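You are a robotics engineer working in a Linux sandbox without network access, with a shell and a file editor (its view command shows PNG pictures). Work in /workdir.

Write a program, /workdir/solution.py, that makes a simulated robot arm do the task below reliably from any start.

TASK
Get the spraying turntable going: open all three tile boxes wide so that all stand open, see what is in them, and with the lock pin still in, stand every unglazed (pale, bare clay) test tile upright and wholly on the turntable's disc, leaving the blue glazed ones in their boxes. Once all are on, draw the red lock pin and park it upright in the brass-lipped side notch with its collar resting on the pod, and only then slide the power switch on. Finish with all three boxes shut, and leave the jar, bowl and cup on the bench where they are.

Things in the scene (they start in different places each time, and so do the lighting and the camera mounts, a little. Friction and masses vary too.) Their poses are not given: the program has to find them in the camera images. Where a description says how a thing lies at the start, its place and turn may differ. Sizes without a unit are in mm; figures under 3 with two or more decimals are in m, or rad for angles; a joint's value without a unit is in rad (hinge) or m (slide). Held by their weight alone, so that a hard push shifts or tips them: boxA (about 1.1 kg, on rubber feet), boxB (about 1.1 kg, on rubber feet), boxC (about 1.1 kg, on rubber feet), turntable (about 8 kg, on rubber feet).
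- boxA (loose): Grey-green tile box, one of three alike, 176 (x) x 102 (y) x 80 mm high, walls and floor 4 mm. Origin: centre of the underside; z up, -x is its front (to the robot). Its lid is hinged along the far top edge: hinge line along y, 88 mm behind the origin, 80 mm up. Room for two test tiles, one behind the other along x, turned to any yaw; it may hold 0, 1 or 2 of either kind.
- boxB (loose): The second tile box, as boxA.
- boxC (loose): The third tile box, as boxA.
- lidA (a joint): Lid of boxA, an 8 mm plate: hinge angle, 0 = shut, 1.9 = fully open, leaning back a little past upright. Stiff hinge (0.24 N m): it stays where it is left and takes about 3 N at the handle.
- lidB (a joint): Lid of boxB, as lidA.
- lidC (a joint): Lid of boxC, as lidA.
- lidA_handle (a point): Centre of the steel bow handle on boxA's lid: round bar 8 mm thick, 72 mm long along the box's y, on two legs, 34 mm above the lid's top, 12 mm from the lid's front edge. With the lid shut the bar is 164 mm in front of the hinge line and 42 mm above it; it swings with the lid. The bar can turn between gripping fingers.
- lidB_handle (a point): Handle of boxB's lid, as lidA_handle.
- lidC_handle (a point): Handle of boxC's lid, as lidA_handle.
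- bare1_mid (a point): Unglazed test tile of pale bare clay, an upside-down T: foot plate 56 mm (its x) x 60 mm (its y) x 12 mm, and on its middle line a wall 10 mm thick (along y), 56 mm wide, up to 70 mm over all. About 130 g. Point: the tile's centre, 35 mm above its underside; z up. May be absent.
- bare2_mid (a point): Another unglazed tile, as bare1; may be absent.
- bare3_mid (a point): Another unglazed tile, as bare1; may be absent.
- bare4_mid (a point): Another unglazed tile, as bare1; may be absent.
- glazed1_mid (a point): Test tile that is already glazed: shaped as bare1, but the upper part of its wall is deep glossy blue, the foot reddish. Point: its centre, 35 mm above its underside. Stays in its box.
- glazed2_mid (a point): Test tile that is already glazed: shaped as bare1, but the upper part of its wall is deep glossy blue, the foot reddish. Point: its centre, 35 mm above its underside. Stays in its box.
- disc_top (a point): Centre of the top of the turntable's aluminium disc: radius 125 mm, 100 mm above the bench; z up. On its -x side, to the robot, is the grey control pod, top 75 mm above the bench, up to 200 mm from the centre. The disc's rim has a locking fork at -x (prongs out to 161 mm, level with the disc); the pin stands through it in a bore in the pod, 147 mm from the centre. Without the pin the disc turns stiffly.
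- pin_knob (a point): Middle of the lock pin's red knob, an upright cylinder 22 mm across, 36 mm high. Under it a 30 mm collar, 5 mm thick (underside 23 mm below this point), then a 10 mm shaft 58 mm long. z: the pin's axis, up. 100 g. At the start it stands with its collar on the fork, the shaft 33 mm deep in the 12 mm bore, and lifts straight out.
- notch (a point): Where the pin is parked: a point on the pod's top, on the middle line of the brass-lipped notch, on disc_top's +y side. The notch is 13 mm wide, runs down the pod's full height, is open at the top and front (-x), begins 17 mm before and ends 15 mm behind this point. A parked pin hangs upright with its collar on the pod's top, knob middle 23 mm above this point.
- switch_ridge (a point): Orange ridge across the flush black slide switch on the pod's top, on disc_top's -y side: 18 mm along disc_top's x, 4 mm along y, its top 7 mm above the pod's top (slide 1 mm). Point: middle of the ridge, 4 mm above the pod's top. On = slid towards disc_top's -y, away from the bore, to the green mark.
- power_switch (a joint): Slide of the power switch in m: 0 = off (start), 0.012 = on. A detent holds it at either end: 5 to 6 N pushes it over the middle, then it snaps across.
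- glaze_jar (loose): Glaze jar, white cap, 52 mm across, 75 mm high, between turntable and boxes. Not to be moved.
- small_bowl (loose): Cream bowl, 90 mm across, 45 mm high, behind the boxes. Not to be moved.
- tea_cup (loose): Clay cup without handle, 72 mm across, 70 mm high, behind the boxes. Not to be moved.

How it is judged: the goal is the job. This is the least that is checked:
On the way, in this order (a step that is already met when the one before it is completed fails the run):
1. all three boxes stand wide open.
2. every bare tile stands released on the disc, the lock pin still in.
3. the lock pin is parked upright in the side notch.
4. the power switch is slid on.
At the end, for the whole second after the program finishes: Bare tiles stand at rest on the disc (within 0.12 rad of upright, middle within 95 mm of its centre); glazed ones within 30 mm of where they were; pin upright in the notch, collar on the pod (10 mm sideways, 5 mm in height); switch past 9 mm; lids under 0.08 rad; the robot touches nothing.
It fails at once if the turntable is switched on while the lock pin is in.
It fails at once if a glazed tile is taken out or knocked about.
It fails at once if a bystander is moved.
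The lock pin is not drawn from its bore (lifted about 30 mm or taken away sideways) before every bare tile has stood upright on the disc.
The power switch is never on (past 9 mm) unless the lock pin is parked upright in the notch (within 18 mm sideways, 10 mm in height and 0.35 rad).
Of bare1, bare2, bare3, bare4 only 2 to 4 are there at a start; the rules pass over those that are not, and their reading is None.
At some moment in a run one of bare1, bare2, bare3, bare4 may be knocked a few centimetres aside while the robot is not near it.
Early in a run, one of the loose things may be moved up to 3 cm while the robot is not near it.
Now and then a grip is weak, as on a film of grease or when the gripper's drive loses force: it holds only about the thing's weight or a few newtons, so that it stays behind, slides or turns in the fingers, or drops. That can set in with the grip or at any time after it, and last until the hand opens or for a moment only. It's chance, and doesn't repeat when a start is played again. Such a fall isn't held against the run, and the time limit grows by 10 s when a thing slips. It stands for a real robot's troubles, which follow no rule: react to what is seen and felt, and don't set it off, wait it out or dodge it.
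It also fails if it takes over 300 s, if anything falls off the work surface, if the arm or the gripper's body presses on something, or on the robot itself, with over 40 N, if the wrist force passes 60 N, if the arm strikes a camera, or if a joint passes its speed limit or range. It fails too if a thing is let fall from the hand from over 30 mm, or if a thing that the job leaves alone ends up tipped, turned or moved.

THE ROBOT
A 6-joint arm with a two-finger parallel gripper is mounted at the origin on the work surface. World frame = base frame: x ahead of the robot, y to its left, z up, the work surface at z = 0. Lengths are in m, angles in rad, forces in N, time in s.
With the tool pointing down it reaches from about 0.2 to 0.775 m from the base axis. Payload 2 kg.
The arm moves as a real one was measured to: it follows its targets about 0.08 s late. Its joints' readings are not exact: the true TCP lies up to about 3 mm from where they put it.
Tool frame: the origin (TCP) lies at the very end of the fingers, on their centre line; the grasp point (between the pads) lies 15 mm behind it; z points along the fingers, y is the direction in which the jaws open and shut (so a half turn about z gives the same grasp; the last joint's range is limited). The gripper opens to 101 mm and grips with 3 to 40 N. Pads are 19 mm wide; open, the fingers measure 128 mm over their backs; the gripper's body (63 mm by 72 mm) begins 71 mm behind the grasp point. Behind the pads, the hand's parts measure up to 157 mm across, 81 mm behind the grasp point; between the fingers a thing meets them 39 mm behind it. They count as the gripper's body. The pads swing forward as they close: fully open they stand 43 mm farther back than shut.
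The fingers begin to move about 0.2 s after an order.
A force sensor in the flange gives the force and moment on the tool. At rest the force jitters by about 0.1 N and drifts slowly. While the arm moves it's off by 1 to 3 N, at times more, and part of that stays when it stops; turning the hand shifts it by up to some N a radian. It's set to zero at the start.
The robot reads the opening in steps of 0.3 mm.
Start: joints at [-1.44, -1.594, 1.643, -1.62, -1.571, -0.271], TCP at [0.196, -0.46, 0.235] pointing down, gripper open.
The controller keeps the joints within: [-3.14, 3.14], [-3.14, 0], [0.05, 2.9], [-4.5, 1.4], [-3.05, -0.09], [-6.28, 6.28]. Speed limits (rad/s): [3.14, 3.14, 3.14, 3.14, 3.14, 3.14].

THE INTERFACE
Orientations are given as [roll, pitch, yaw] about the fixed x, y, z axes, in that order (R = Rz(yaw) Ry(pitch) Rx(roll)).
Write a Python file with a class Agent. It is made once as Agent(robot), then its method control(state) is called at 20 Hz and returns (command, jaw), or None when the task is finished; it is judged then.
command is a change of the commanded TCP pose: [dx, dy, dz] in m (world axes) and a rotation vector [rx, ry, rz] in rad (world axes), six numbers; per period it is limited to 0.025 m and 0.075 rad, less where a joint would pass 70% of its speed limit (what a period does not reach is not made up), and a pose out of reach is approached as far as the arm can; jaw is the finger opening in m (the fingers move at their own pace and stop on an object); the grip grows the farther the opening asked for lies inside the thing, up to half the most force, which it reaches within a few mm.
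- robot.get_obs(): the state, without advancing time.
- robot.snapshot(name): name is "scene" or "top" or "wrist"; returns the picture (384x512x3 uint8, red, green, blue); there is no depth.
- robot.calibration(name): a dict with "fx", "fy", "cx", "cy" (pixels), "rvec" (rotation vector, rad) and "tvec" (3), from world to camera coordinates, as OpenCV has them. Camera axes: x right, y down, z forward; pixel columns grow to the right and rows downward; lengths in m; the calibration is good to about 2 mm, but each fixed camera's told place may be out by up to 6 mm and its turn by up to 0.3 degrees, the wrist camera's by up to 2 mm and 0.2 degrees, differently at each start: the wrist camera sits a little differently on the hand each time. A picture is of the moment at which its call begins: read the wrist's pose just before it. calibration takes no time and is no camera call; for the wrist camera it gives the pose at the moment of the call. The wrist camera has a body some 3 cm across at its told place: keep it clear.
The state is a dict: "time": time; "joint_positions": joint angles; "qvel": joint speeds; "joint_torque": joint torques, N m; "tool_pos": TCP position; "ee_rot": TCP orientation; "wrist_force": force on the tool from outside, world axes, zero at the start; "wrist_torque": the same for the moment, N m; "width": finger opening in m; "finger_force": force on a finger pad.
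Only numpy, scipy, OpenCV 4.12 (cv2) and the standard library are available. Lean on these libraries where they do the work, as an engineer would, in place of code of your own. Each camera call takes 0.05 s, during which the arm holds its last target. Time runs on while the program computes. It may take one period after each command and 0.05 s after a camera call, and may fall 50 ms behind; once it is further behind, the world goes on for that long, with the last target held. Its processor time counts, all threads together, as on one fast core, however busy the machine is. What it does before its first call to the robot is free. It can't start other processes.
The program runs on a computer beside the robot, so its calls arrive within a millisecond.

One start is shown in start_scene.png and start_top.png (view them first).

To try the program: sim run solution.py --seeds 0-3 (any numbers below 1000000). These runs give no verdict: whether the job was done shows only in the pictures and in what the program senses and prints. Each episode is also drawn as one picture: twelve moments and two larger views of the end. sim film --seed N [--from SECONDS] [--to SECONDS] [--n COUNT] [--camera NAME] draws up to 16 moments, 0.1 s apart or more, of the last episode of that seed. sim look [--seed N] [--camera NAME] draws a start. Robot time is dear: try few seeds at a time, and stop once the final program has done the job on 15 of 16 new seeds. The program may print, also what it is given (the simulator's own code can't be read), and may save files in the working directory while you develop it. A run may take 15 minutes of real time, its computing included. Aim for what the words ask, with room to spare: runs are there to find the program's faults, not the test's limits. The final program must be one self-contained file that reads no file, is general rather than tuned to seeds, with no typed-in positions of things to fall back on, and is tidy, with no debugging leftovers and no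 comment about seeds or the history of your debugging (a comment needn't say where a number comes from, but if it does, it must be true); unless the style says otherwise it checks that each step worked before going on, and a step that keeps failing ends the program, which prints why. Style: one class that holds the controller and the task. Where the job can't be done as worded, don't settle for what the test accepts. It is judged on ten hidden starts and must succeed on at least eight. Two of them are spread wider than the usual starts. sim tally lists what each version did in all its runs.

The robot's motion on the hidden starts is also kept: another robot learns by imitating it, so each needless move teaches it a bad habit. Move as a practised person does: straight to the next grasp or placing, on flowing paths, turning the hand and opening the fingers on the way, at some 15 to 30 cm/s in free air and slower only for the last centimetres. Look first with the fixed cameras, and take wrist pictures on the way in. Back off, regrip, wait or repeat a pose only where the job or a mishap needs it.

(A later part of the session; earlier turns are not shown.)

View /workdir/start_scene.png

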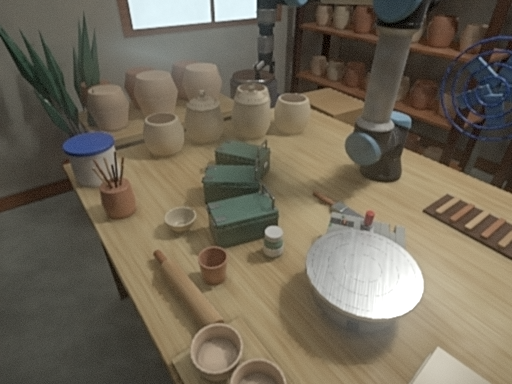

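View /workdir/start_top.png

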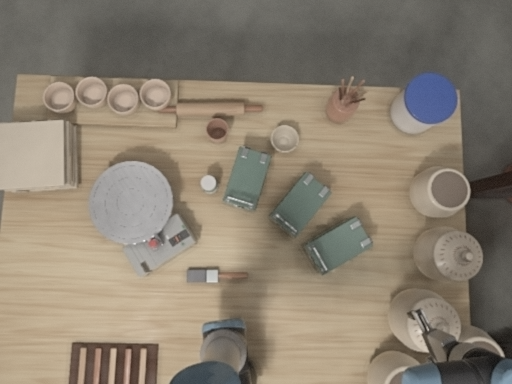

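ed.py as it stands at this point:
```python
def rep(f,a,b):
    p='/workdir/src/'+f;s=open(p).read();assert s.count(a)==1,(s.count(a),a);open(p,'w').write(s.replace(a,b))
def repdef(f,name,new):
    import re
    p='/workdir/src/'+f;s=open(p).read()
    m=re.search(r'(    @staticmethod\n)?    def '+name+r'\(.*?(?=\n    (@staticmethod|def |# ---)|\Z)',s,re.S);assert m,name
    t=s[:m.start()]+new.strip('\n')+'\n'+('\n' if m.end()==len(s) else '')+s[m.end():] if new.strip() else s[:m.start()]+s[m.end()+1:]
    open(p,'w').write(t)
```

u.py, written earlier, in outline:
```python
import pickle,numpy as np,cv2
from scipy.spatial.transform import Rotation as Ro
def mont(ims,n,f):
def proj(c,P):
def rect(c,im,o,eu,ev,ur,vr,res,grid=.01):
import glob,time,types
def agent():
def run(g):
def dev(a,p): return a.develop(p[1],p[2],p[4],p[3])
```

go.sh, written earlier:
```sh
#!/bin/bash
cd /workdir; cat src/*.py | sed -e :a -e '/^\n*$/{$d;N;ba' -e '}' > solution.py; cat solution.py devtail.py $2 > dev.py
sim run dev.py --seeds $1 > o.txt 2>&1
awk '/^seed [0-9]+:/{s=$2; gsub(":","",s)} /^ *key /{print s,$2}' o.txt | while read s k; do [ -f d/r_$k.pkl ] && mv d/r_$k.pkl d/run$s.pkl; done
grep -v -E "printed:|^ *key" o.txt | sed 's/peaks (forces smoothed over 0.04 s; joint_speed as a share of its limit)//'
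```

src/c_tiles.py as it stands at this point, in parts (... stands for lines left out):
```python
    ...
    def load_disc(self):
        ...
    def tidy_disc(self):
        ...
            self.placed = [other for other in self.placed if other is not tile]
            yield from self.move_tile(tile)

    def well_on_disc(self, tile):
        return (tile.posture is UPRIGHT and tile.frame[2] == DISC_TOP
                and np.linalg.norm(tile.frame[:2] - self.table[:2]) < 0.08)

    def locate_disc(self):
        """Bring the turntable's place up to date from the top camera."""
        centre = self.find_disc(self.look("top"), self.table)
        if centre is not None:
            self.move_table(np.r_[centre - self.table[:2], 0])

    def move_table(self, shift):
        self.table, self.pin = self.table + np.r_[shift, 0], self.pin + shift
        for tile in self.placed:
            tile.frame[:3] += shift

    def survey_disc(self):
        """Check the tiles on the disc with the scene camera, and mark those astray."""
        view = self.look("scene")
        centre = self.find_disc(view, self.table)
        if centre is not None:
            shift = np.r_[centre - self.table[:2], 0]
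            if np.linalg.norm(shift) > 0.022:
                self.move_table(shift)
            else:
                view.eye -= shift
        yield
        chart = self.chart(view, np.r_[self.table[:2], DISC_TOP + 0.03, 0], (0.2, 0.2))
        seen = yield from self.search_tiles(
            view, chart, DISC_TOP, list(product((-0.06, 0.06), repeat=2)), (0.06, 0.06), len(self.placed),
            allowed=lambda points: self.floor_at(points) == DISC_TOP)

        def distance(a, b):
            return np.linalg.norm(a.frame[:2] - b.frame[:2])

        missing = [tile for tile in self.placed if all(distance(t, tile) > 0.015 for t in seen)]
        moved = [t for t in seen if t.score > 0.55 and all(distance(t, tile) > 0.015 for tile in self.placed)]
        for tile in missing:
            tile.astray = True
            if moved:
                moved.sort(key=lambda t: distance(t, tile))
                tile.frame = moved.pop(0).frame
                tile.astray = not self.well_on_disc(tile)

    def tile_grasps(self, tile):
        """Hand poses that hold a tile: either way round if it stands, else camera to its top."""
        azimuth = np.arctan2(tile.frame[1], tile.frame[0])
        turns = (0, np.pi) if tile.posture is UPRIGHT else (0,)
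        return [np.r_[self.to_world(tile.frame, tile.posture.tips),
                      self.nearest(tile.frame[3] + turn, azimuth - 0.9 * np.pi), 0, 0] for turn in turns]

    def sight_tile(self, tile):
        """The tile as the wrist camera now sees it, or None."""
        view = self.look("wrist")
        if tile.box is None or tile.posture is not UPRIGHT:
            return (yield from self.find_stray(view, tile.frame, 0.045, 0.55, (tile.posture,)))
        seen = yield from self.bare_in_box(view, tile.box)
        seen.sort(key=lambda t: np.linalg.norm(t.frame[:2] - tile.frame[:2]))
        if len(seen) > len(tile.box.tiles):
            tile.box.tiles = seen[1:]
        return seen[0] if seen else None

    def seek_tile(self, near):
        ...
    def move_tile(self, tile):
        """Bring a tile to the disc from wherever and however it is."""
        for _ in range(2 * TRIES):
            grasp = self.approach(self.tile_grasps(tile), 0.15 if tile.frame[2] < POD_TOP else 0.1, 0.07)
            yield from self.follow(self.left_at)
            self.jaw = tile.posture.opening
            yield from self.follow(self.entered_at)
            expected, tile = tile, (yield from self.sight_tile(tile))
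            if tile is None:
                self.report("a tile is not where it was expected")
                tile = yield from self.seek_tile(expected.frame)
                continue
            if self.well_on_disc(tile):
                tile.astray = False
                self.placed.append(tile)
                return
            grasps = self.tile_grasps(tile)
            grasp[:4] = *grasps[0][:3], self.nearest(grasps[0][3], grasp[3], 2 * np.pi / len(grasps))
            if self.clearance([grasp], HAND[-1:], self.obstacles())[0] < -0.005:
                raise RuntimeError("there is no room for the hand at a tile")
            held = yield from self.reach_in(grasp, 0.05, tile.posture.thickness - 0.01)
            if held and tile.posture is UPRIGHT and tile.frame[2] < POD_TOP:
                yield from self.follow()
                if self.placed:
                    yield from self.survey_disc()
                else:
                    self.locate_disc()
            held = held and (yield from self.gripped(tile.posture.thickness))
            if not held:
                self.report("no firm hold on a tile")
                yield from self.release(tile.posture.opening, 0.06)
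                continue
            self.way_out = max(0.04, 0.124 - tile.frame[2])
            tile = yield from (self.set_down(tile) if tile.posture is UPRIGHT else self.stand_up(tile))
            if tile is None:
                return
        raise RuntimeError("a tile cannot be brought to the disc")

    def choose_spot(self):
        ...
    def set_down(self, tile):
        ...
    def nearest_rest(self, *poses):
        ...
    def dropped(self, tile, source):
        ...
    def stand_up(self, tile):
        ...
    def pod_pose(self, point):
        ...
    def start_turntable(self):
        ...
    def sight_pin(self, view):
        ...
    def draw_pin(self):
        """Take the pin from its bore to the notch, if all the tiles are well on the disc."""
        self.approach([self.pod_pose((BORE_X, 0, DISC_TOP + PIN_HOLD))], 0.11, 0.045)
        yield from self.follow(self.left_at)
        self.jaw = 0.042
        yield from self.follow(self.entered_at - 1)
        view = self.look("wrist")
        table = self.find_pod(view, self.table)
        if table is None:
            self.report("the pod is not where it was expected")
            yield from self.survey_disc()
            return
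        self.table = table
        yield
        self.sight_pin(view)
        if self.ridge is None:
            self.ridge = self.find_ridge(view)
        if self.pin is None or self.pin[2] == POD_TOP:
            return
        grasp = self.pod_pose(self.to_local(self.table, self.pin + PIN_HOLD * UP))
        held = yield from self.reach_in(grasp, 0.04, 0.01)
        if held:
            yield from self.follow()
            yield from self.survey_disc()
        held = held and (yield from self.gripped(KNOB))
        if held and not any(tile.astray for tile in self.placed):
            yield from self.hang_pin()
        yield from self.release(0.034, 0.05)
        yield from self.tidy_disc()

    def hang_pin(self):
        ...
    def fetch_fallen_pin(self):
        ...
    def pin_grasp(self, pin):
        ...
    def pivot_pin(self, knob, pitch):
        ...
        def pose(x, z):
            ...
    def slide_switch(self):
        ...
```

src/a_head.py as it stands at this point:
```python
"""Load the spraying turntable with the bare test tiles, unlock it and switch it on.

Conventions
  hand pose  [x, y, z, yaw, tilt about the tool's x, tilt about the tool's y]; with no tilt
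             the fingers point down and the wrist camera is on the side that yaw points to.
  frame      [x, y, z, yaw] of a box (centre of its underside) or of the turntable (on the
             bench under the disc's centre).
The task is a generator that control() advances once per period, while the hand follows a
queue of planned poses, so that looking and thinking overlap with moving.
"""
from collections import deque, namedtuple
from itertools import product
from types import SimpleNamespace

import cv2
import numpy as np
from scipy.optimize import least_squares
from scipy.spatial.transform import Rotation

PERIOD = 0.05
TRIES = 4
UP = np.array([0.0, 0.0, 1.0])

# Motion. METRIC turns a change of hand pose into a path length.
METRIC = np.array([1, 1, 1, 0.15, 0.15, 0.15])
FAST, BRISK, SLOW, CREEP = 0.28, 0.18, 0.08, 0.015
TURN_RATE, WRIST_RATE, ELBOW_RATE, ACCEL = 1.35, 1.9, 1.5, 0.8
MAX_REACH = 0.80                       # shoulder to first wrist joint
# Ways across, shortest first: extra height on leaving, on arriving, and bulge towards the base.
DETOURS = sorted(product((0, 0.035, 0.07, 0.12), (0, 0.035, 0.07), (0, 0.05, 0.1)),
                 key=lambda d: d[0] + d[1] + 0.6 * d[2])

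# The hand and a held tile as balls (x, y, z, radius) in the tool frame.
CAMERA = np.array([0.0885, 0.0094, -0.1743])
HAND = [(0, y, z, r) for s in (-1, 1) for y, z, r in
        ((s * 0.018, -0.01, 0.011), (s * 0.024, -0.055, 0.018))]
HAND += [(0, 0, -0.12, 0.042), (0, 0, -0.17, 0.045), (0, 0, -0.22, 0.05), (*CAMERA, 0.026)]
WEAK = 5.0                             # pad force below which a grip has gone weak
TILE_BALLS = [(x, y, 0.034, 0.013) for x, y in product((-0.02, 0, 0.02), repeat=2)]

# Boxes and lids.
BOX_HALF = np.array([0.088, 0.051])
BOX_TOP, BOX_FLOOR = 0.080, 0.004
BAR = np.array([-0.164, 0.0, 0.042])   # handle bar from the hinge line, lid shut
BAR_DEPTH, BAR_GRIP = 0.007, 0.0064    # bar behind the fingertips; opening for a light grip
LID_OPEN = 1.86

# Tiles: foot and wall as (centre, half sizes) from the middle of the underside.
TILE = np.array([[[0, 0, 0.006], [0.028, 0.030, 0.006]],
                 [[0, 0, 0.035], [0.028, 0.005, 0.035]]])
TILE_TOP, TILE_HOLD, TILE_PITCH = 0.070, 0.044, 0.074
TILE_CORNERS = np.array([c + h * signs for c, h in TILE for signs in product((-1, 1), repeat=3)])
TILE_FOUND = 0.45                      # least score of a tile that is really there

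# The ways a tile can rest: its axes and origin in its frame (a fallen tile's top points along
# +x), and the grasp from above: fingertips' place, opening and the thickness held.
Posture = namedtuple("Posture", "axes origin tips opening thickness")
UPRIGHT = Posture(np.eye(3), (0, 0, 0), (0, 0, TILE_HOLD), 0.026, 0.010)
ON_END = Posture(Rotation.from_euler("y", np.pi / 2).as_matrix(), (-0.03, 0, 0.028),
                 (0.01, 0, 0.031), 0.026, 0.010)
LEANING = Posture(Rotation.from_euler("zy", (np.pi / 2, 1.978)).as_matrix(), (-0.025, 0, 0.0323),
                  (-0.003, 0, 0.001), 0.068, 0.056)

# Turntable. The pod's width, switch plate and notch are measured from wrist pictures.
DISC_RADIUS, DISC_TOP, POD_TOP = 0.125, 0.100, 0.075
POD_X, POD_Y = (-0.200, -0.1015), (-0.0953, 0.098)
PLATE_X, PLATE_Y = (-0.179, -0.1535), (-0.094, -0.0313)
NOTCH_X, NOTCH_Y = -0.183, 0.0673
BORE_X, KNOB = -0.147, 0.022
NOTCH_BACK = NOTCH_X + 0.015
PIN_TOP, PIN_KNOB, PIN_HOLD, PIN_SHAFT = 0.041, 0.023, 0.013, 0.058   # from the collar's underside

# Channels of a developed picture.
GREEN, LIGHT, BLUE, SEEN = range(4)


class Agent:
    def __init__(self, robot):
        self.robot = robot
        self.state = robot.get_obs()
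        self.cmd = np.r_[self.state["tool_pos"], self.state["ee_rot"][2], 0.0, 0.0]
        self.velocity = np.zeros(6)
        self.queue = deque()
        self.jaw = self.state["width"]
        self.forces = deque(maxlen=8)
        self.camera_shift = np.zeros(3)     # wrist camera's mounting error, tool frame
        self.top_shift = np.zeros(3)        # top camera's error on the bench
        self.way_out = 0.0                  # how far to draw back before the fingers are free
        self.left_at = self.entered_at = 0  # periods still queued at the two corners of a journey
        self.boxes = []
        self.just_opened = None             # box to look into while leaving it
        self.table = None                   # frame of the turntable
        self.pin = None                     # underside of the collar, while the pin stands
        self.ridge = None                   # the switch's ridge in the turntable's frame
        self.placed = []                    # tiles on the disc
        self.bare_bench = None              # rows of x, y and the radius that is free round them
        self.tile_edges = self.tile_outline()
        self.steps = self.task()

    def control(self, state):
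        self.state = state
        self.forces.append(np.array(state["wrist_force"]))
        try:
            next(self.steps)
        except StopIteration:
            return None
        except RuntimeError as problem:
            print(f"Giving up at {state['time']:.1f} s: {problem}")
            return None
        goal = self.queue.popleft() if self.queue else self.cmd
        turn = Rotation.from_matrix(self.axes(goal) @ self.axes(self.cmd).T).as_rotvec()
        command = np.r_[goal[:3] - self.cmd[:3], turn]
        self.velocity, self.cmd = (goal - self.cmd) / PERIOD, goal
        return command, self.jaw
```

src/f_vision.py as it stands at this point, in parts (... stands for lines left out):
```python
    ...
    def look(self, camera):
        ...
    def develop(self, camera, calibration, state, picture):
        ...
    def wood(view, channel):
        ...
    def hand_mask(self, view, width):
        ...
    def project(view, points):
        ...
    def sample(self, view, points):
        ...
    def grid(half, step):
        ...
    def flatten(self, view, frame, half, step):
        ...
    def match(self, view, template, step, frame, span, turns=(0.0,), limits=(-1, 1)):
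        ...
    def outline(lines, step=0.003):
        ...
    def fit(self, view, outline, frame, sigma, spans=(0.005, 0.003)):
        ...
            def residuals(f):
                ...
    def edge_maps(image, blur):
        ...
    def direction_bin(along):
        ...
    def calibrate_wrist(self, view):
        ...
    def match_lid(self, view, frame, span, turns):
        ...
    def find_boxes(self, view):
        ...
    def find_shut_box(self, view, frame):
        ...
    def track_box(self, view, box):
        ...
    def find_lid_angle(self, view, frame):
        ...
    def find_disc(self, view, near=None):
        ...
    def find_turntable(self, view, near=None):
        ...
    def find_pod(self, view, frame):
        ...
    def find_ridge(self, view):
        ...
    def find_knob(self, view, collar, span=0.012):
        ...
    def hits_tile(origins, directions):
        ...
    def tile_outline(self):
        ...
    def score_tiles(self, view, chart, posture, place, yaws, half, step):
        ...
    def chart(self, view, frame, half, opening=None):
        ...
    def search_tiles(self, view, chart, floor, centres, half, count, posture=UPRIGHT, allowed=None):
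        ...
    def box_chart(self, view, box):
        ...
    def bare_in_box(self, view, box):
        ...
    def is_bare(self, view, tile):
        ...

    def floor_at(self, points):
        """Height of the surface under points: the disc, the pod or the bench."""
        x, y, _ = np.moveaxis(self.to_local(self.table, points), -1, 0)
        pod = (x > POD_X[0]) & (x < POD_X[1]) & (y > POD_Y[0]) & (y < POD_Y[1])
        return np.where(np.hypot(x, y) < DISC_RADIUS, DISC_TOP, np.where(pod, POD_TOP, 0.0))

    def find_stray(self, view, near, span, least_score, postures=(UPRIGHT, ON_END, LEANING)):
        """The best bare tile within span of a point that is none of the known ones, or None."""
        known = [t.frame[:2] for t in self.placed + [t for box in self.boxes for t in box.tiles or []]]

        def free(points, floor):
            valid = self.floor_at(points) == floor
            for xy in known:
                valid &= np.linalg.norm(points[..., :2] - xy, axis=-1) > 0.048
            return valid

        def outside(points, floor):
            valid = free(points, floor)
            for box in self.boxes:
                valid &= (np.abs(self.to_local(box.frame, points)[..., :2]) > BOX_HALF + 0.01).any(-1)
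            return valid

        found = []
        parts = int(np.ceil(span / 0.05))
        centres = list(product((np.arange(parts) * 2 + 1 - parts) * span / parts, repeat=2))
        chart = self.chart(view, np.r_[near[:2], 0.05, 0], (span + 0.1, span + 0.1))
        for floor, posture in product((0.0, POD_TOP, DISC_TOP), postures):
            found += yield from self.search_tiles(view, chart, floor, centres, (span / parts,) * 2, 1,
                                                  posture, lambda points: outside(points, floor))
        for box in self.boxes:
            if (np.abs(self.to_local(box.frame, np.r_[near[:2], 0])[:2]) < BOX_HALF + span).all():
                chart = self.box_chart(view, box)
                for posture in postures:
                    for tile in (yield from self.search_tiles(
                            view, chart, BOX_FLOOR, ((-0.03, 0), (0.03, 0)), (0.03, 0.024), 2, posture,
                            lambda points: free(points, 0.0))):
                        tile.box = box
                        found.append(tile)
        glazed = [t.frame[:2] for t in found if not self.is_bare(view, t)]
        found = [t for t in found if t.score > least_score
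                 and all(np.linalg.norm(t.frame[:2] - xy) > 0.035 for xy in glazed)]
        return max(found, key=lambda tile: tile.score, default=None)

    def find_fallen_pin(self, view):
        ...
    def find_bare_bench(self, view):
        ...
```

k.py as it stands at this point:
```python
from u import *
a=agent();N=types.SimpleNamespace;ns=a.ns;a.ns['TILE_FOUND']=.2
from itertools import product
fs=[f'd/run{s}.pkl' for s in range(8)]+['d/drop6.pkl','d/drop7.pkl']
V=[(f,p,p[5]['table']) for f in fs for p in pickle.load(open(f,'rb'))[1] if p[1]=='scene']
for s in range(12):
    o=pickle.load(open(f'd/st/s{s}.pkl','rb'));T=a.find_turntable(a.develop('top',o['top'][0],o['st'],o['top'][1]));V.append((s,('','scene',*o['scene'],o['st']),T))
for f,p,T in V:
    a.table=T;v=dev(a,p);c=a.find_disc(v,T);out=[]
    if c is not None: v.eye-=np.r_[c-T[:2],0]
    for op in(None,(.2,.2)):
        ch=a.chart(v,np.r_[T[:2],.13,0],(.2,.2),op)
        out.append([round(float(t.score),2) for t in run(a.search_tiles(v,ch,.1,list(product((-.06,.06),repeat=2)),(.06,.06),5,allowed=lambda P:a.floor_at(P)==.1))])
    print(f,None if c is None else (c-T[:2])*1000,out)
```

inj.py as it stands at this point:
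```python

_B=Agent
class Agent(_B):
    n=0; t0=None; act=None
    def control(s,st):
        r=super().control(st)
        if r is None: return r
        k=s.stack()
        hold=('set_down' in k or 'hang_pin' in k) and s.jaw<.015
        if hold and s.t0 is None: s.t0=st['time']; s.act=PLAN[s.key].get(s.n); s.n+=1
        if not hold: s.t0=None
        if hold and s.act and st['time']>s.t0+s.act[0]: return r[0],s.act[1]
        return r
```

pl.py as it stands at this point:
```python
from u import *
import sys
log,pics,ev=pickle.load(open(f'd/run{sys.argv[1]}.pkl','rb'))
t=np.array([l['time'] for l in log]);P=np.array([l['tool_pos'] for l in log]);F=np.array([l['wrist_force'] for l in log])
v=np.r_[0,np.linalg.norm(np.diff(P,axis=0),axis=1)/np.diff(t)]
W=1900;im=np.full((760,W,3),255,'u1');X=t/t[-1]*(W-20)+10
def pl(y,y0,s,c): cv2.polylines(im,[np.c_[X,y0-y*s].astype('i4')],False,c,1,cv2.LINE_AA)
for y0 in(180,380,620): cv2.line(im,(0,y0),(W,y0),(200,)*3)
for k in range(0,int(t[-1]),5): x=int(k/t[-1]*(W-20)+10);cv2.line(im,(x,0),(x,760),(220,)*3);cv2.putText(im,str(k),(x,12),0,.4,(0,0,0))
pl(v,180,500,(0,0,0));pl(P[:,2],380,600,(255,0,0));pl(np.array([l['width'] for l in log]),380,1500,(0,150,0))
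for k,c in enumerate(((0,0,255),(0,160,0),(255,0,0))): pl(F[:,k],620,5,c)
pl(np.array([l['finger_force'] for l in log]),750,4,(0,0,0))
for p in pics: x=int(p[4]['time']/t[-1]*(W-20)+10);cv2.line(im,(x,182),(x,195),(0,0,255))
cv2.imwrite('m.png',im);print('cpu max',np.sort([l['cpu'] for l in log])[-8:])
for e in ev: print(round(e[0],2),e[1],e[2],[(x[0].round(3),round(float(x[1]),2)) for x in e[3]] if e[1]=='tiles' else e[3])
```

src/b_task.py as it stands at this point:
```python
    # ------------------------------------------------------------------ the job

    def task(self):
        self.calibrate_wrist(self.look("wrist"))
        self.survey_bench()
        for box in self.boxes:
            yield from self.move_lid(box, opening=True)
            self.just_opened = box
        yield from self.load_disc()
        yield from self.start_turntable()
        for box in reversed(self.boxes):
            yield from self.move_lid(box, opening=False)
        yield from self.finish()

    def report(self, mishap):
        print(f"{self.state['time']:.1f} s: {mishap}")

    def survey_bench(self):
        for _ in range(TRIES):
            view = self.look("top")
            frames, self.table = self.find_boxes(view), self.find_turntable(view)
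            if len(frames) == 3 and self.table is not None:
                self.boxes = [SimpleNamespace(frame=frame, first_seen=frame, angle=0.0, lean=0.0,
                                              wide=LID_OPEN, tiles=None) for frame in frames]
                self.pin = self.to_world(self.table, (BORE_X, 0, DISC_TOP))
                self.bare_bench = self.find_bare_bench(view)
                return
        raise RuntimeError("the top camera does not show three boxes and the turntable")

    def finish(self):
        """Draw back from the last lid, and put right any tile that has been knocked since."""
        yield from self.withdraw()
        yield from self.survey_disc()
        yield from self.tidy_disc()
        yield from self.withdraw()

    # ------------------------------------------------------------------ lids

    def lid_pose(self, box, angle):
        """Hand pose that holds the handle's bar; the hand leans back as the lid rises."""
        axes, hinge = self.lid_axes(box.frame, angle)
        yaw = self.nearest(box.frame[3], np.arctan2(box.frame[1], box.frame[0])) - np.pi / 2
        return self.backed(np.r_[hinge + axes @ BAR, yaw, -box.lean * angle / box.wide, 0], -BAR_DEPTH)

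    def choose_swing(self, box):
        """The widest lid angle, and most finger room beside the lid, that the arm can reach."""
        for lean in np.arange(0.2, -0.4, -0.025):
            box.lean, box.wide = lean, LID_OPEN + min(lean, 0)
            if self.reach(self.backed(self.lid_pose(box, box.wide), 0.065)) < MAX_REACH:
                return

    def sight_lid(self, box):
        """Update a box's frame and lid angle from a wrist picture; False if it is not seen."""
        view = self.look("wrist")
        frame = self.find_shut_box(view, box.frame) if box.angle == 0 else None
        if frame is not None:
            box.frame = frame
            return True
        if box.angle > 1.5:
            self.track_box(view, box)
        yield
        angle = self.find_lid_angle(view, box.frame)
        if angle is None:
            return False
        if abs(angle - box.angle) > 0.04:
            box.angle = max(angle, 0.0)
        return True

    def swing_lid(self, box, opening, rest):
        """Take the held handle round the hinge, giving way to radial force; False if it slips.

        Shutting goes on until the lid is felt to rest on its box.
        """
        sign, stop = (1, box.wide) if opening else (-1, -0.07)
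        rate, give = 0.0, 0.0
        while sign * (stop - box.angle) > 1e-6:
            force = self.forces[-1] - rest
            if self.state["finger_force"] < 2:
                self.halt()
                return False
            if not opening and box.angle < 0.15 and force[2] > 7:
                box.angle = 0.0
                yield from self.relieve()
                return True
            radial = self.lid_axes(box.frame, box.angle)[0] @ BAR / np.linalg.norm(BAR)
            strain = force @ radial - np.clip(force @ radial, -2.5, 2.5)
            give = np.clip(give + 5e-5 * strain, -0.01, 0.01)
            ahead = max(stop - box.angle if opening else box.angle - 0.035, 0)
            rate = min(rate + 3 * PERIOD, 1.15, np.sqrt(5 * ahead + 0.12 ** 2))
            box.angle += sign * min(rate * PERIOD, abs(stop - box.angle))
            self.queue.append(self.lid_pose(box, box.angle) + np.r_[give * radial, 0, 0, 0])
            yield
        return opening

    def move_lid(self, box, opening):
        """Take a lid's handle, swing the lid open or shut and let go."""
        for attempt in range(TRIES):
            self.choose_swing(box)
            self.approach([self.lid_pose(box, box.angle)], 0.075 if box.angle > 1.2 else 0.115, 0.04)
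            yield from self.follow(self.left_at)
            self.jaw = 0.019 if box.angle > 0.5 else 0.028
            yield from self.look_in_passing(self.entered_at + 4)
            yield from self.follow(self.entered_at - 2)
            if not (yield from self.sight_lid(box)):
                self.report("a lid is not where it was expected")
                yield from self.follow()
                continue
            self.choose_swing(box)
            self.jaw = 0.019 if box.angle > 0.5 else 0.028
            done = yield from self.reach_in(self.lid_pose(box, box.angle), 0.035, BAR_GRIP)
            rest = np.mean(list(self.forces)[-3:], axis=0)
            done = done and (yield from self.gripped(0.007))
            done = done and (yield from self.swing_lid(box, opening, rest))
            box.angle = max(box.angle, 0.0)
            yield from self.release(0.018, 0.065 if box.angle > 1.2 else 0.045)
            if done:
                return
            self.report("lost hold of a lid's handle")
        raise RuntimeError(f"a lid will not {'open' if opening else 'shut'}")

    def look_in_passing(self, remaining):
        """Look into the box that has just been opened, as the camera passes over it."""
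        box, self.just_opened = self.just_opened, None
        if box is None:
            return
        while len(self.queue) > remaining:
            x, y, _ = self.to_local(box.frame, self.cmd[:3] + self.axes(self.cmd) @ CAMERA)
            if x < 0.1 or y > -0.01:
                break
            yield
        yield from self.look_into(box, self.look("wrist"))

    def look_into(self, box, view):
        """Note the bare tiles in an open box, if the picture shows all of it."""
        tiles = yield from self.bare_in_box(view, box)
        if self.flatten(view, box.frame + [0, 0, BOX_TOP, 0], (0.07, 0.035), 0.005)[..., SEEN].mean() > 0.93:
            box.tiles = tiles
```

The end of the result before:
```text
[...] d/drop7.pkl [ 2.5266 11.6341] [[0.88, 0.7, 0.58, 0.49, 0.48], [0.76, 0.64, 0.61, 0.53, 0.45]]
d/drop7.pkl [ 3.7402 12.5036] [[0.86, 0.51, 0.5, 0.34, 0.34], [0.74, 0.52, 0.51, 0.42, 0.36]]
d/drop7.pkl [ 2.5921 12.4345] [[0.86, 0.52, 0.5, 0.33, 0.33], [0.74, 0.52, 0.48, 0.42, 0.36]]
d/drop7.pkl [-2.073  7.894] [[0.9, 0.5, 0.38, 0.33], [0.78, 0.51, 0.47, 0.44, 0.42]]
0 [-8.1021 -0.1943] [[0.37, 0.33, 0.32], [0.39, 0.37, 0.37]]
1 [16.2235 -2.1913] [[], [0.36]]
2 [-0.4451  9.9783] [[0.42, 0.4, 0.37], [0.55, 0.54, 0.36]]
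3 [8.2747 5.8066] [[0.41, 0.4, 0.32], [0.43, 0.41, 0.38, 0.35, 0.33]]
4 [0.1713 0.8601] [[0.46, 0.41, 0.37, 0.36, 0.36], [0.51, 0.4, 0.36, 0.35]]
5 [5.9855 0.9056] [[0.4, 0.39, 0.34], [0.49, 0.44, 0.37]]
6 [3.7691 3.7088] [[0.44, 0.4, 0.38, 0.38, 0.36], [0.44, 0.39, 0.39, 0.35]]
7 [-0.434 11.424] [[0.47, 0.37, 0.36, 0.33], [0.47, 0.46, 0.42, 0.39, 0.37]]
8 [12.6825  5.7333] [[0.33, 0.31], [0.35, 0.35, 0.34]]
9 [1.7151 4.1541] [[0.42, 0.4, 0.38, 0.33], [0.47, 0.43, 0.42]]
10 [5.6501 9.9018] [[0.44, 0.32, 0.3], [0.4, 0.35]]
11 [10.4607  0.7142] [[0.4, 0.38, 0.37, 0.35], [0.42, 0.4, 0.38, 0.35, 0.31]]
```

```bash
cd /workdir; python3 - <<'E'
from ed import *
F='c_tiles.py'
repdef(F,'locate_disc','')
repdef(F,'move_table','''
    def move_table(self, shift):
        """Take note that the turntable, and all that is on it, is farther along."""
        self.table = self.table + np.r_[shift, 0]
        if self.pin is not None:
            self.pin = self.pin + shift
        for tile in self.placed:
            tile.frame[:3] += shift
''')
repdef(F,'survey_disc','''
    def survey_disc(self):
        """Check the turntable and the tiles on it with the fixed cameras; mark those astray."""
        if self.scene_shift is None:
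            centre = self.find_disc(self.look("top"), self.table)
            if centre is not None:
                self.move_table(np.r_[centre - self.table[:2], 0])
            yield
        view = self.look("scene")
        centre = self.find_disc(view, self.table)
        if centre is not None:
            shift = np.r_[centre - self.table[:2], 0]
            if self.scene_shift is not None and np.linalg.norm(shift - self.scene_shift) > 0.018:
                self.move_table(shift - self.scene_shift)
            else:
                self.scene_shift = shift
        if self.scene_shift is not None:
            view.eye -= self.scene_shift
        chart = self.chart(view, np.r_[self.table[:2], DISC_TOP + 0.03, 0], (0.2, 0.2))
        yield
        for tile in self.placed:
            seen = yield from self.search_tiles(view, chart, DISC_TOP, [(tile.frame - chart.frame)[:2]],
                                                (0.024, 0.024), 1)
            tile.astray = not (seen and seen[0].score > 0.55
                               and np.linalg.norm((seen[0].frame - tile.frame)[:2]) < 0.016)
        for tile in [tile for tile in self.placed if tile.astray]:
            seen = yield from self.search_tiles(
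                view, chart, DISC_TOP, list(product((-0.06, 0.06), repeat=2)), (0.06, 0.06), 1,
                allowed=lambda points: self.vacant(points, DISC_TOP, [t for t in self.placed if not t.astray]))
            if seen and seen[0].score > 0.6:
                tile.frame = seen[0].frame
                tile.astray = not self.well_on_disc(tile)
''')
rep(F,'''                if self.placed:
                    yield from self.survey_disc()
                else:
                    self.locate_disc()
''','''                yield from self.survey_disc()
''')
rep('a_head.py','''        self.way_out = 0.0 ''','''        self.scene_shift = None             # scene camera's error at the disc
        self.way_out = 0.0 ''')
F='f_vision.py'
rep(F,'''        known = [t.frame[:2] for t in self.placed + [t for box in self.boxes for t in box.tiles or []]]

        def free(points, floor):
            valid = self.floor_at(points) == floor
            for xy in known:
                valid &= np.linalg.norm(points[..., :2] - xy, axis=-1) > 0.048
            return valid

        def outside(points, floor):
            valid = free(points, floor)
''','''        known = self.placed + [tile for box in self.boxes for tile in box.tiles or []]

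        def outside(points, floor):
            valid = self.vacant(points, floor, known)
''')
rep(F,"lambda points: free(points, 0.0)","lambda points: self.vacant(points, 0.0, known)")
rep(F,'''    def find_stray(''','''    def vacant(self, points, floor, tiles):
        """Which points are over that floor and clear of the tiles."""
        valid = self.floor_at(points) == floor
        for tile in tiles:
            valid &= np.linalg.norm(points[..., :2] - tile.frame[:2], axis=-1) > 0.048
        return valid

    def find_stray(''')
import pickle
K={}
for s in range(12):
    o=pickle.load(open(f'd/st/s{s}.pkl','rb'));K[s]=int(abs(o['top'][0]['tvec'][0])*1e9)%1000000
open('inj.py','w').write(f'''
K={K}
_B=Agent
class Agent(_B):
    n=0; t0=None; act=None
    def control(s,st):
        r=super().control(st)
        if r is None: return r
        k=s.stack()
        hold=('set_down' in k or 'hang_pin' in k or 'swing_lid' in k) and s.jaw<.015 and 'release' not in k
        if hold and s.t0 is None:
            s.t0=st['time']; s.act={{K[a]:b for a,b in PLAN.items()}}[s.key].get(s.n); s.n+=1
            if s.act: print('inject',s.n-1,round(st['time'],1),k.split('/')[-2:],s.act)
        if not hold: s.t0=None
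        if hold and s.act and s.t0+s.act[0]<st['time']<s.t0+s.act[0]+s.act[2]: return r[0],s.act[1]
        return r
''')
open('t1.py','w').write(open('inj.py').read()+'''
PLAN={3:{0:(0,.011,.3),2:(.6,.011,.3),5:(.1,.0098,9),7:(1.0,.0098,9),9:(1.45,.011,.2),11:(.05,.0218,9),12:(.6,.0218,9),13:(.6,.0218,9),14:(.9,.011,.3)},
      5:{3:(1.35,.011,.2),5:(1.75,.011,.2),7:(.5,.023,.2)},
      0:{3:(1.45,.011,.2),5:(1.1,.011,.2),7:(.62,.023,.2)}}
''')
E
sed -i 's/^for e in ev:/for e in ev if len(sys.argv)>2 else []:/' pl.py; ./go.sh 0,3,5 t1.py
```

```text
seed 0: ran (82.15 s)
  : {'wrist_N': 24.32, 'joint_speed': 0.58}
    inject 3 17.3 ['set_down', 'carry'] (1.45, 0.011, 0.2)
    19.1 s: dropped a tile
    inject 5 29.5 ['set_down', 'carry'] (1.1, 0.011, 0.2)
    30.9 s: dropped a tile
    inject 7 50.5 ['hang_pin', 'carry'] (0.62, 0.023, 0.2)
    51.5 s: dropped the pin
seed 3: ran (43.9 s)
  : {'wrist_N': 9.75, 'joint_speed': 0.48}
    inject 0 2.9 ['move_lid', 'swing_lid'] (0, 0.011, 0.3)
    3.5 s: lost hold of a lid's handle
    inject 2 10.2 ['move_lid', 'swing_lid'] (0.6, 0.011, 0.3)
    11.3 s: lost hold of a lid's handle
    inject 5 22.6 ['set_down', 'carry'] (0.1, 0.0098, 9)
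    23.1 s: the grip on a tile has gone weak, putting it down
    32.0 s: a tile is not where it was expected
    Giving up at 42.6 s: a tile that went astray cannot be found
seed 5: ran (93.5 s)
  : {'wrist_N': 25.5, 'joint_speed': 0.54}
    inject 3 18.2 ['set_down', 'carry'] (1.35, 0.011, 0.2)
    19.9 s: dropped a tile
    inject 5 41.0 ['set_down', 'carry'] (1.75, 0.011, 0.2)
    43.1 s: dropped a tile
    inject 7 61.9 ['hang_pin', 'carry'] (0.5, 0.023, 0.2)
    62.8 s: dropped the pin
seed 0 drawn, picture: /workdir/pics/film_46_0.png
seed 3 drawn, picture: /workdir/pics/film_46_3.png
seed 5 drawn, picture: /workdir/pics/film_46_5.png
3 run
```

```bash
cd /workdir; python3 pl.py 3 e | awk '$1>22 && $1<34'; cat > wp.py <<'E'
from u import *
import sys
log,pics,ev=pickle.load(open(f'd/run{sys.argv[1]}.pkl','rb'));ims=[]
for i,p in enumerate(pics):
    if float(sys.argv[2])<=p[4]['time']<=float(sys.argv[3]):
        im=p[3].copy();cv2.putText(im,f"{i} {p[4]['time']:.1f} {p[0]}",(4,14),0,.5,(255,255,0));ims.append(im)
mont(ims[:12],4,'m.png')
E
python3 wp.py 3 21 35; python3 -c "
import cv2,numpy as np
cv2.imwrite('m2.png',np.hstack([cv2.imread(f'pics/film_46_{s}.png') for s in(0,5)]))"
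```

View /workdir/m.png

View /workdir/m2.png

```text
26.35 tiles 13 [(array([0.468, 0.082, 0.004, 0.698]), 0.76)]
32.0 tiles 15 [(array([0.546, 0.111, 0.004, 2.793]), 0.93)]
33.25 tiles 16 []
33.45 tiles 16 [(array([0.584, 0.165, 0.   , 5.061]), 0.52)]
33.65 tiles 16 [(array([0.494, 0.177, 0.   , 0.399]), 0.51)]
33.7 tiles 16 []
33.75 tiles 16 []
33.8 tiles 16 []
33.8 tiles 16 []
33.8 tiles 16 []
33.8 tiles 16 []
33.9 tiles 16 [(array([0.547, 0.111, 0.004, 2.793]), 1.02)]
```

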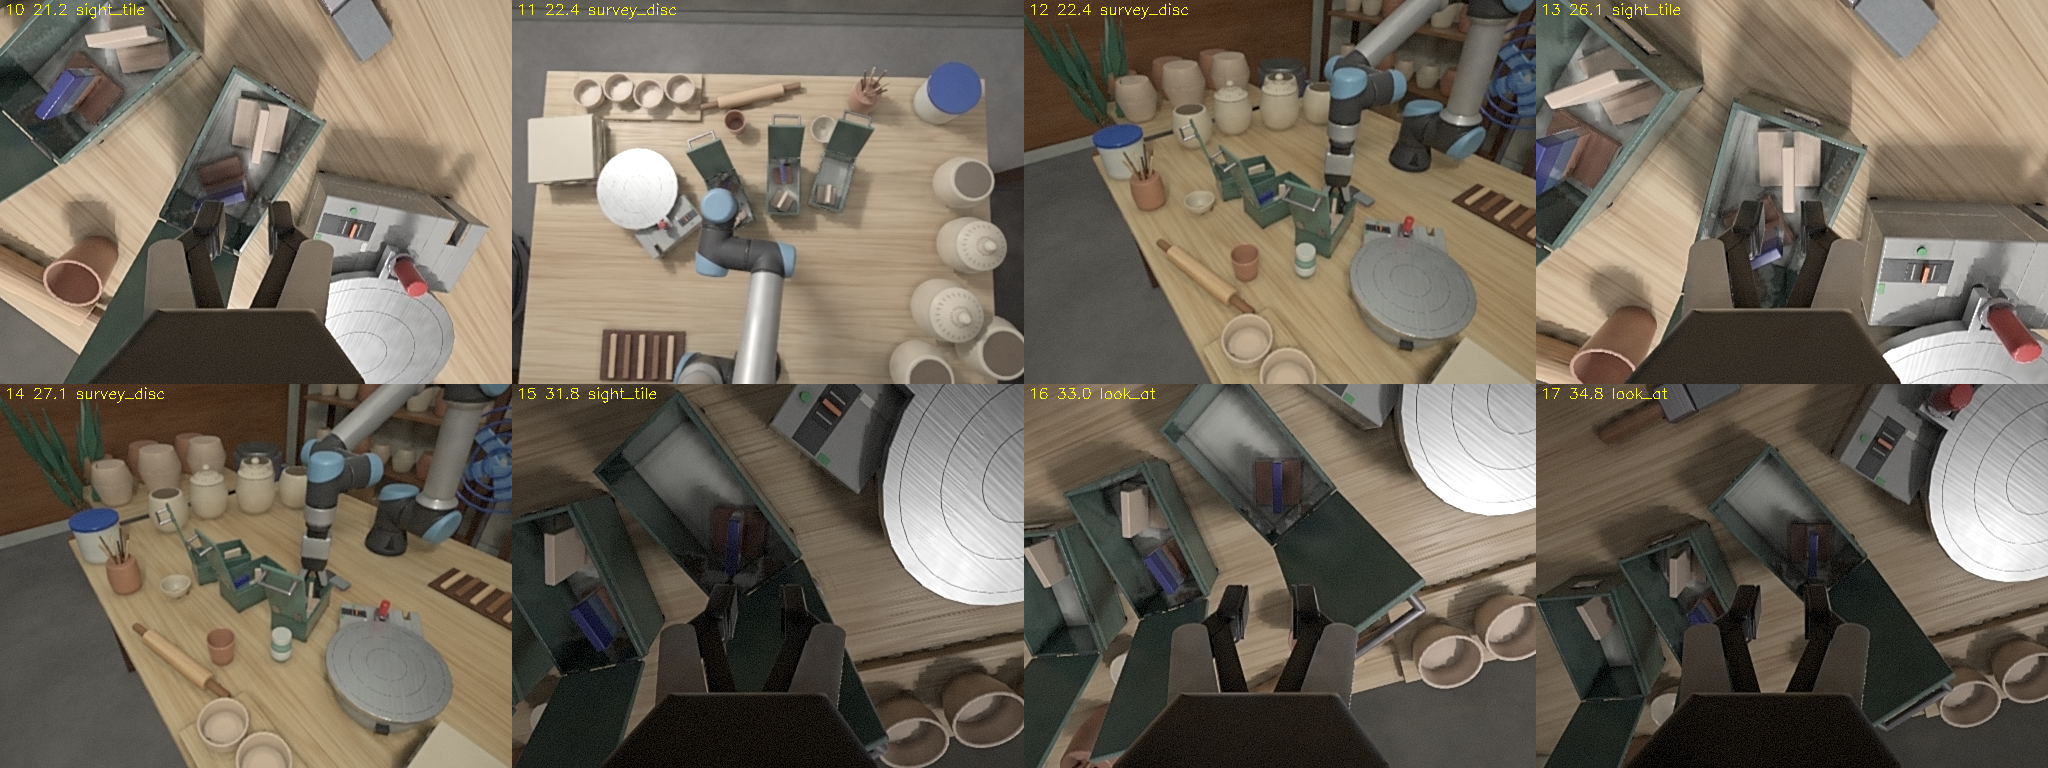

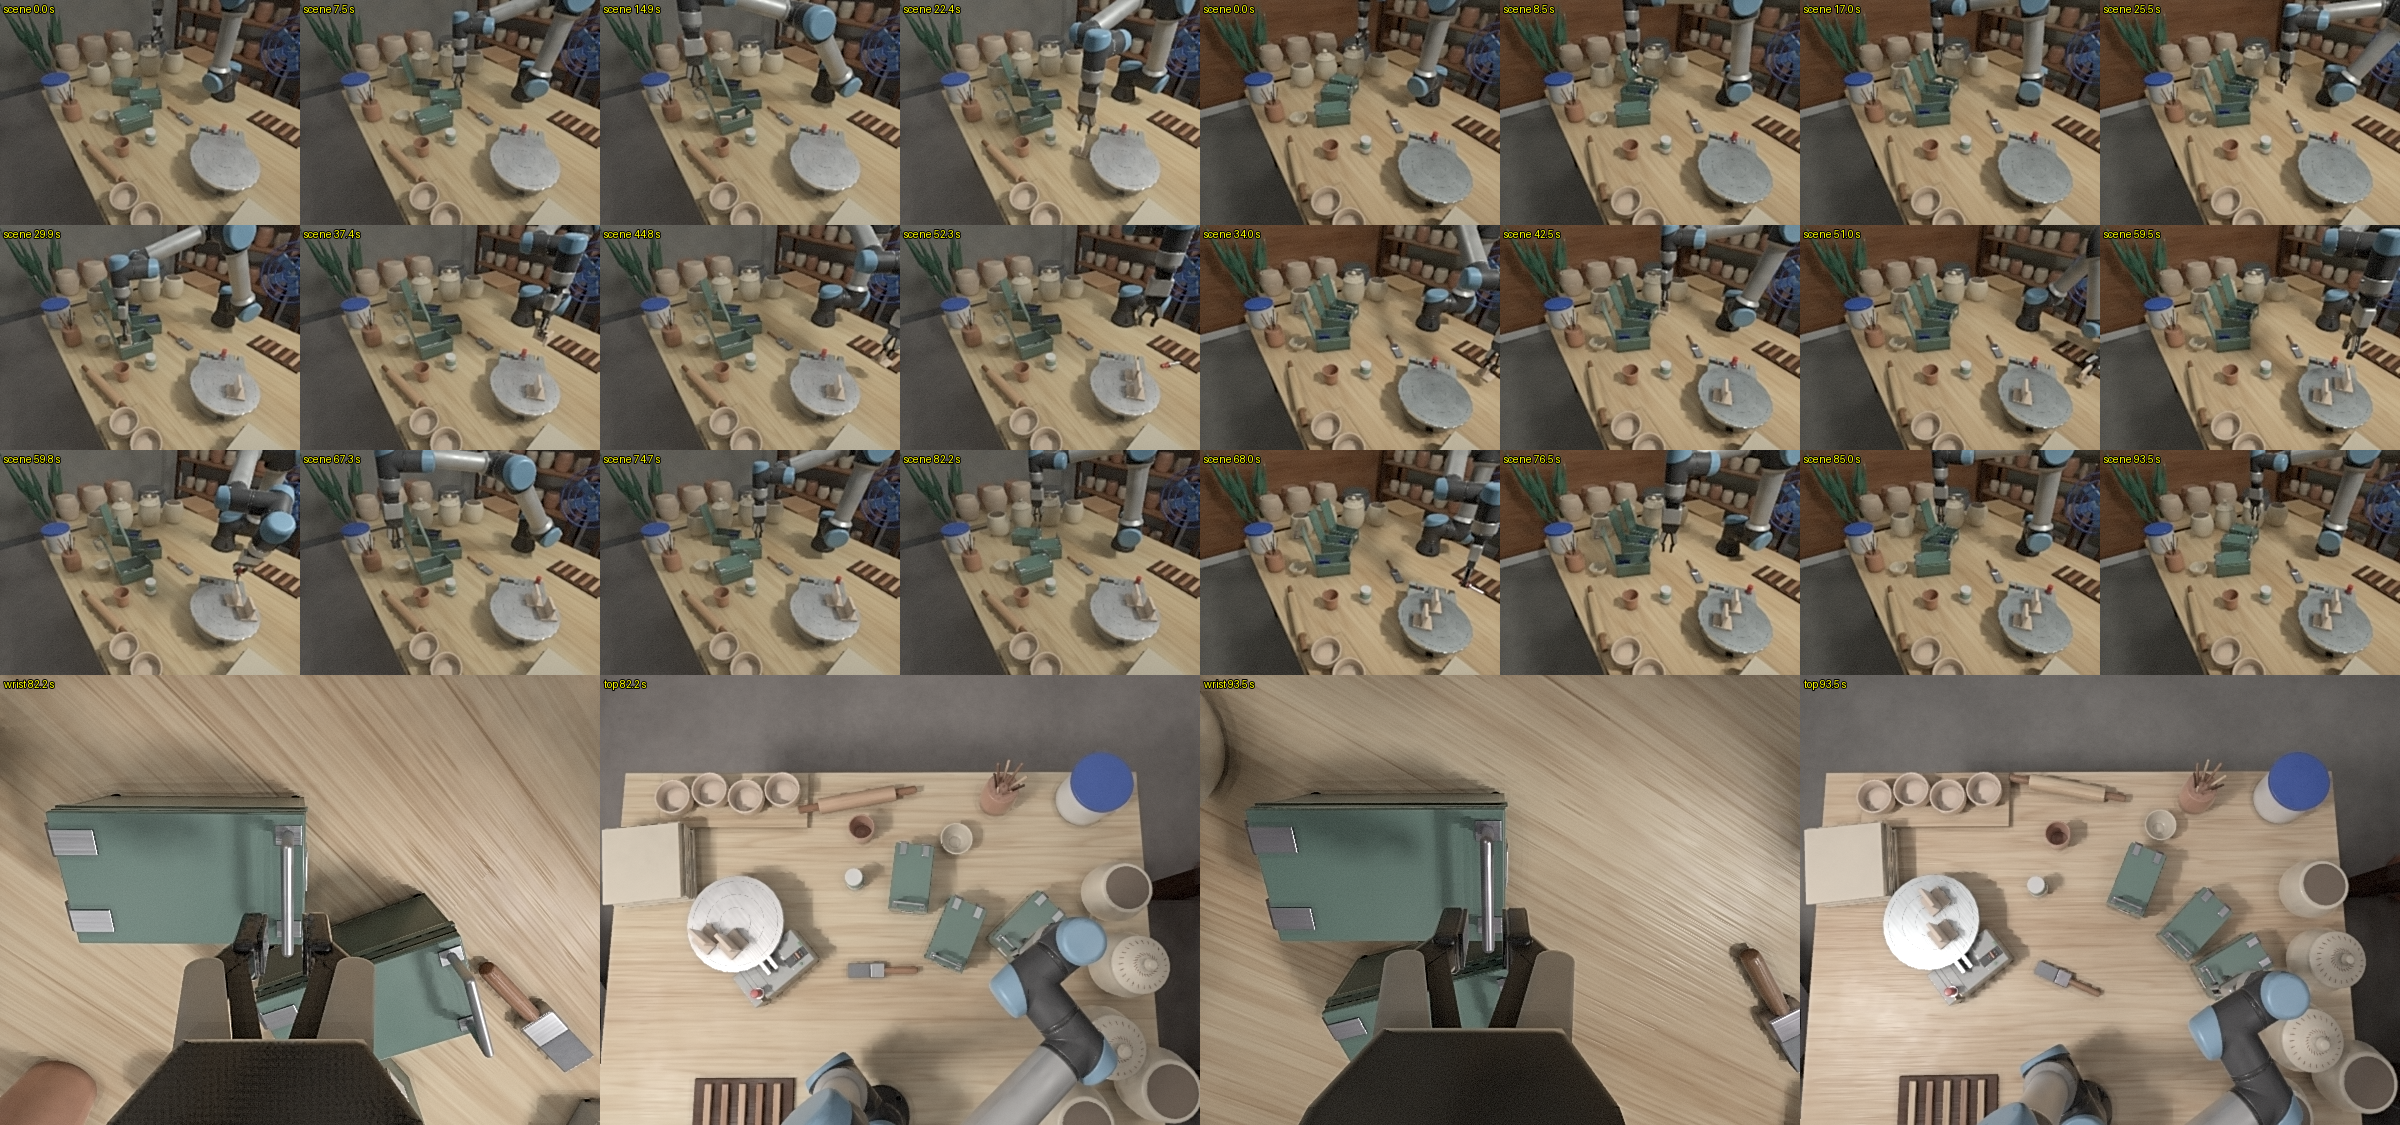

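```bash
cd /workdir; python3 pl.py 0 e | tail -8; python3 - <<'E'
from ed import *
F='f_vision.py'
repdef(F,'bare_in_box','''
    def tiles_in_box(self, view, box):
        """The tiles that stand in an open box, each with its kind."""
        self.track_box(view, box)
        yield
        tiles = yield from self.search_tiles(view, self.box_chart(view, box), BOX_FLOOR,
                                             ((-0.03, 0), (0.03, 0)), (0.03, 0.021), 2)
        for tile in tiles:
            tile.box, tile.kind = box, self.kind_of(view, tile)
        return tiles
''')
repdef(F,'is_bare','''
    def kind_of(self, view, tile):
        """"bare" or "glazed" by the colour of the top of a tile's wall; None if that is hidden."""
        top = np.linspace((-0.022, 0, TILE_TOP - 0.002), (0.022, 0, TILE_TOP - 0.002), 9)
        top = self.to_world(tile.frame, top @ tile.posture.axes.T + tile.posture.origin)
        green, _, blue, seen = self.sample(view, top[None])[0].T
        if np.sum((seen > 0.9) & (blue > 0.12)) > 2:
            return "glazed"
        return "bare" if np.sum((seen > 0.9) & (blue < 0) & (green < -0.01) & (green > -0.25)) > 5 else None
'''.replace('""""bare" or "glazed" by','"""Bare or glazed, by'))
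rep(F,'''        glazed = [t.frame[:2] for t in found if not self.is_bare(view, t)]
        found = [t for t in found if t.score > least_score
''','''        glazed = [t.frame[:2] for t in found if self.kind_of(view, t) == "glazed"]
        found = [t for t in found if t.score > least_score and self.kind_of(view, t) == "bare"
''')
repdef('b_task.py','look_into','''
    def look_into(self, box, view):
        """Note the bare tiles in an open box, if the picture shows all that is in it."""
        tiles = yield from self.tiles_in_box(view, box)
        shown = self.flatten(view, box.frame + [0, 0, BOX_TOP, 0], (0.07, 0.035), 0.005)[..., SEEN].mean()
        if shown > 0.93 and all(tile.kind for tile in tiles):
            box.tiles = [tile for tile in tiles if tile.kind == "bare"]
''')
F='c_tiles.py'
rep(F,"seen = yield from self.bare_in_box(view, tile.box)",'seen = [t for t in (yield from self.tiles_in_box(view, tile.box)) if t.kind == "bare"]')
rep(F,'''        if len(seen) > len(tile.box.tiles):
''','''        if len(seen) > len(tile.box.tiles or []) and seen[-1].score > 0.6:
''')
rep(F,"tile.astray = not self.well_on_disc(tile)","tile.astray = not self.well_on_disc(tile, 0.07)")
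repdef(F,'well_on_disc','''
    def well_on_disc(self, tile, radius=0.08):
        return (tile.posture is UPRIGHT and tile.frame[2] == DISC_TOP
                and np.linalg.norm(tile.frame[:2] - self.table[:2]) < radius)
''')
rep(F,"< 0.076)","< 0.07)")
E
./go.sh 3 t1.py
```

```text
50.3 tiles 21 [(array([0.501, 0.417, 0.1  , 0.648]), 0.8)]
50.35 tiles 21 [(array([0.443, 0.368, 0.1  , 0.648]), 0.76)]
66.5 angle 26 1.79
71.35 angle 27 1.87
76.7 angle 28 1.82
80.55 tiles 29 [(array([0.477, 0.4  , 0.1  , 0.648]), 0.47)]
80.6 tiles 29 [(array([0.44 , 0.366, 0.1  , 0.748]), 0.76)]
80.8 tiles 29 [(array([0.454, 0.433, 0.1  , 0.873]), 0.83)]
seed 3: ran (75.8 s)
  : {'wrist_N': 37.55, 'joint_speed': 0.48}
    inject 0 2.9 ['move_lid', 'swing_lid'] (0, 0.011, 0.3)
    3.5 s: lost hold of a lid's handle
    inject 2 10.2 ['move_lid', 'swing_lid'] (0.6, 0.011, 0.3)
    11.3 s: lost hold of a lid's handle
    inject 5 22.6 ['set_down', 'carry'] (0.1, 0.0098, 9)
    23.1 s: the grip on a tile has gone weak, putting it down
    inject 7 33.9 ['set_down', 'carry'] (1.0, 0.0098, 9)
    35.2 s: the grip on a tile has gone weak, putting it down
    inject 9 46.8 ['set_down', 'carry'] (1.45, 0.011, 0.2)
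    48.6 s: dropped a tile
    55.8 s: no firm hold on a tile
    56.8 s: a tile is not where it was expected
    62.4 s: no firm hold on a tile
    65.3 s: no firm hold on a tile
    66.2 s: a tile is not where it was expected
    71.5 s: no firm hold on a tile
    74.5 s: no firm hold on a tile
    Giving up at 74.5 s: a tile cannot be brought to the disc
seed 3 drawn, picture: /workdir/pics/film_47_3.png
1 run
```

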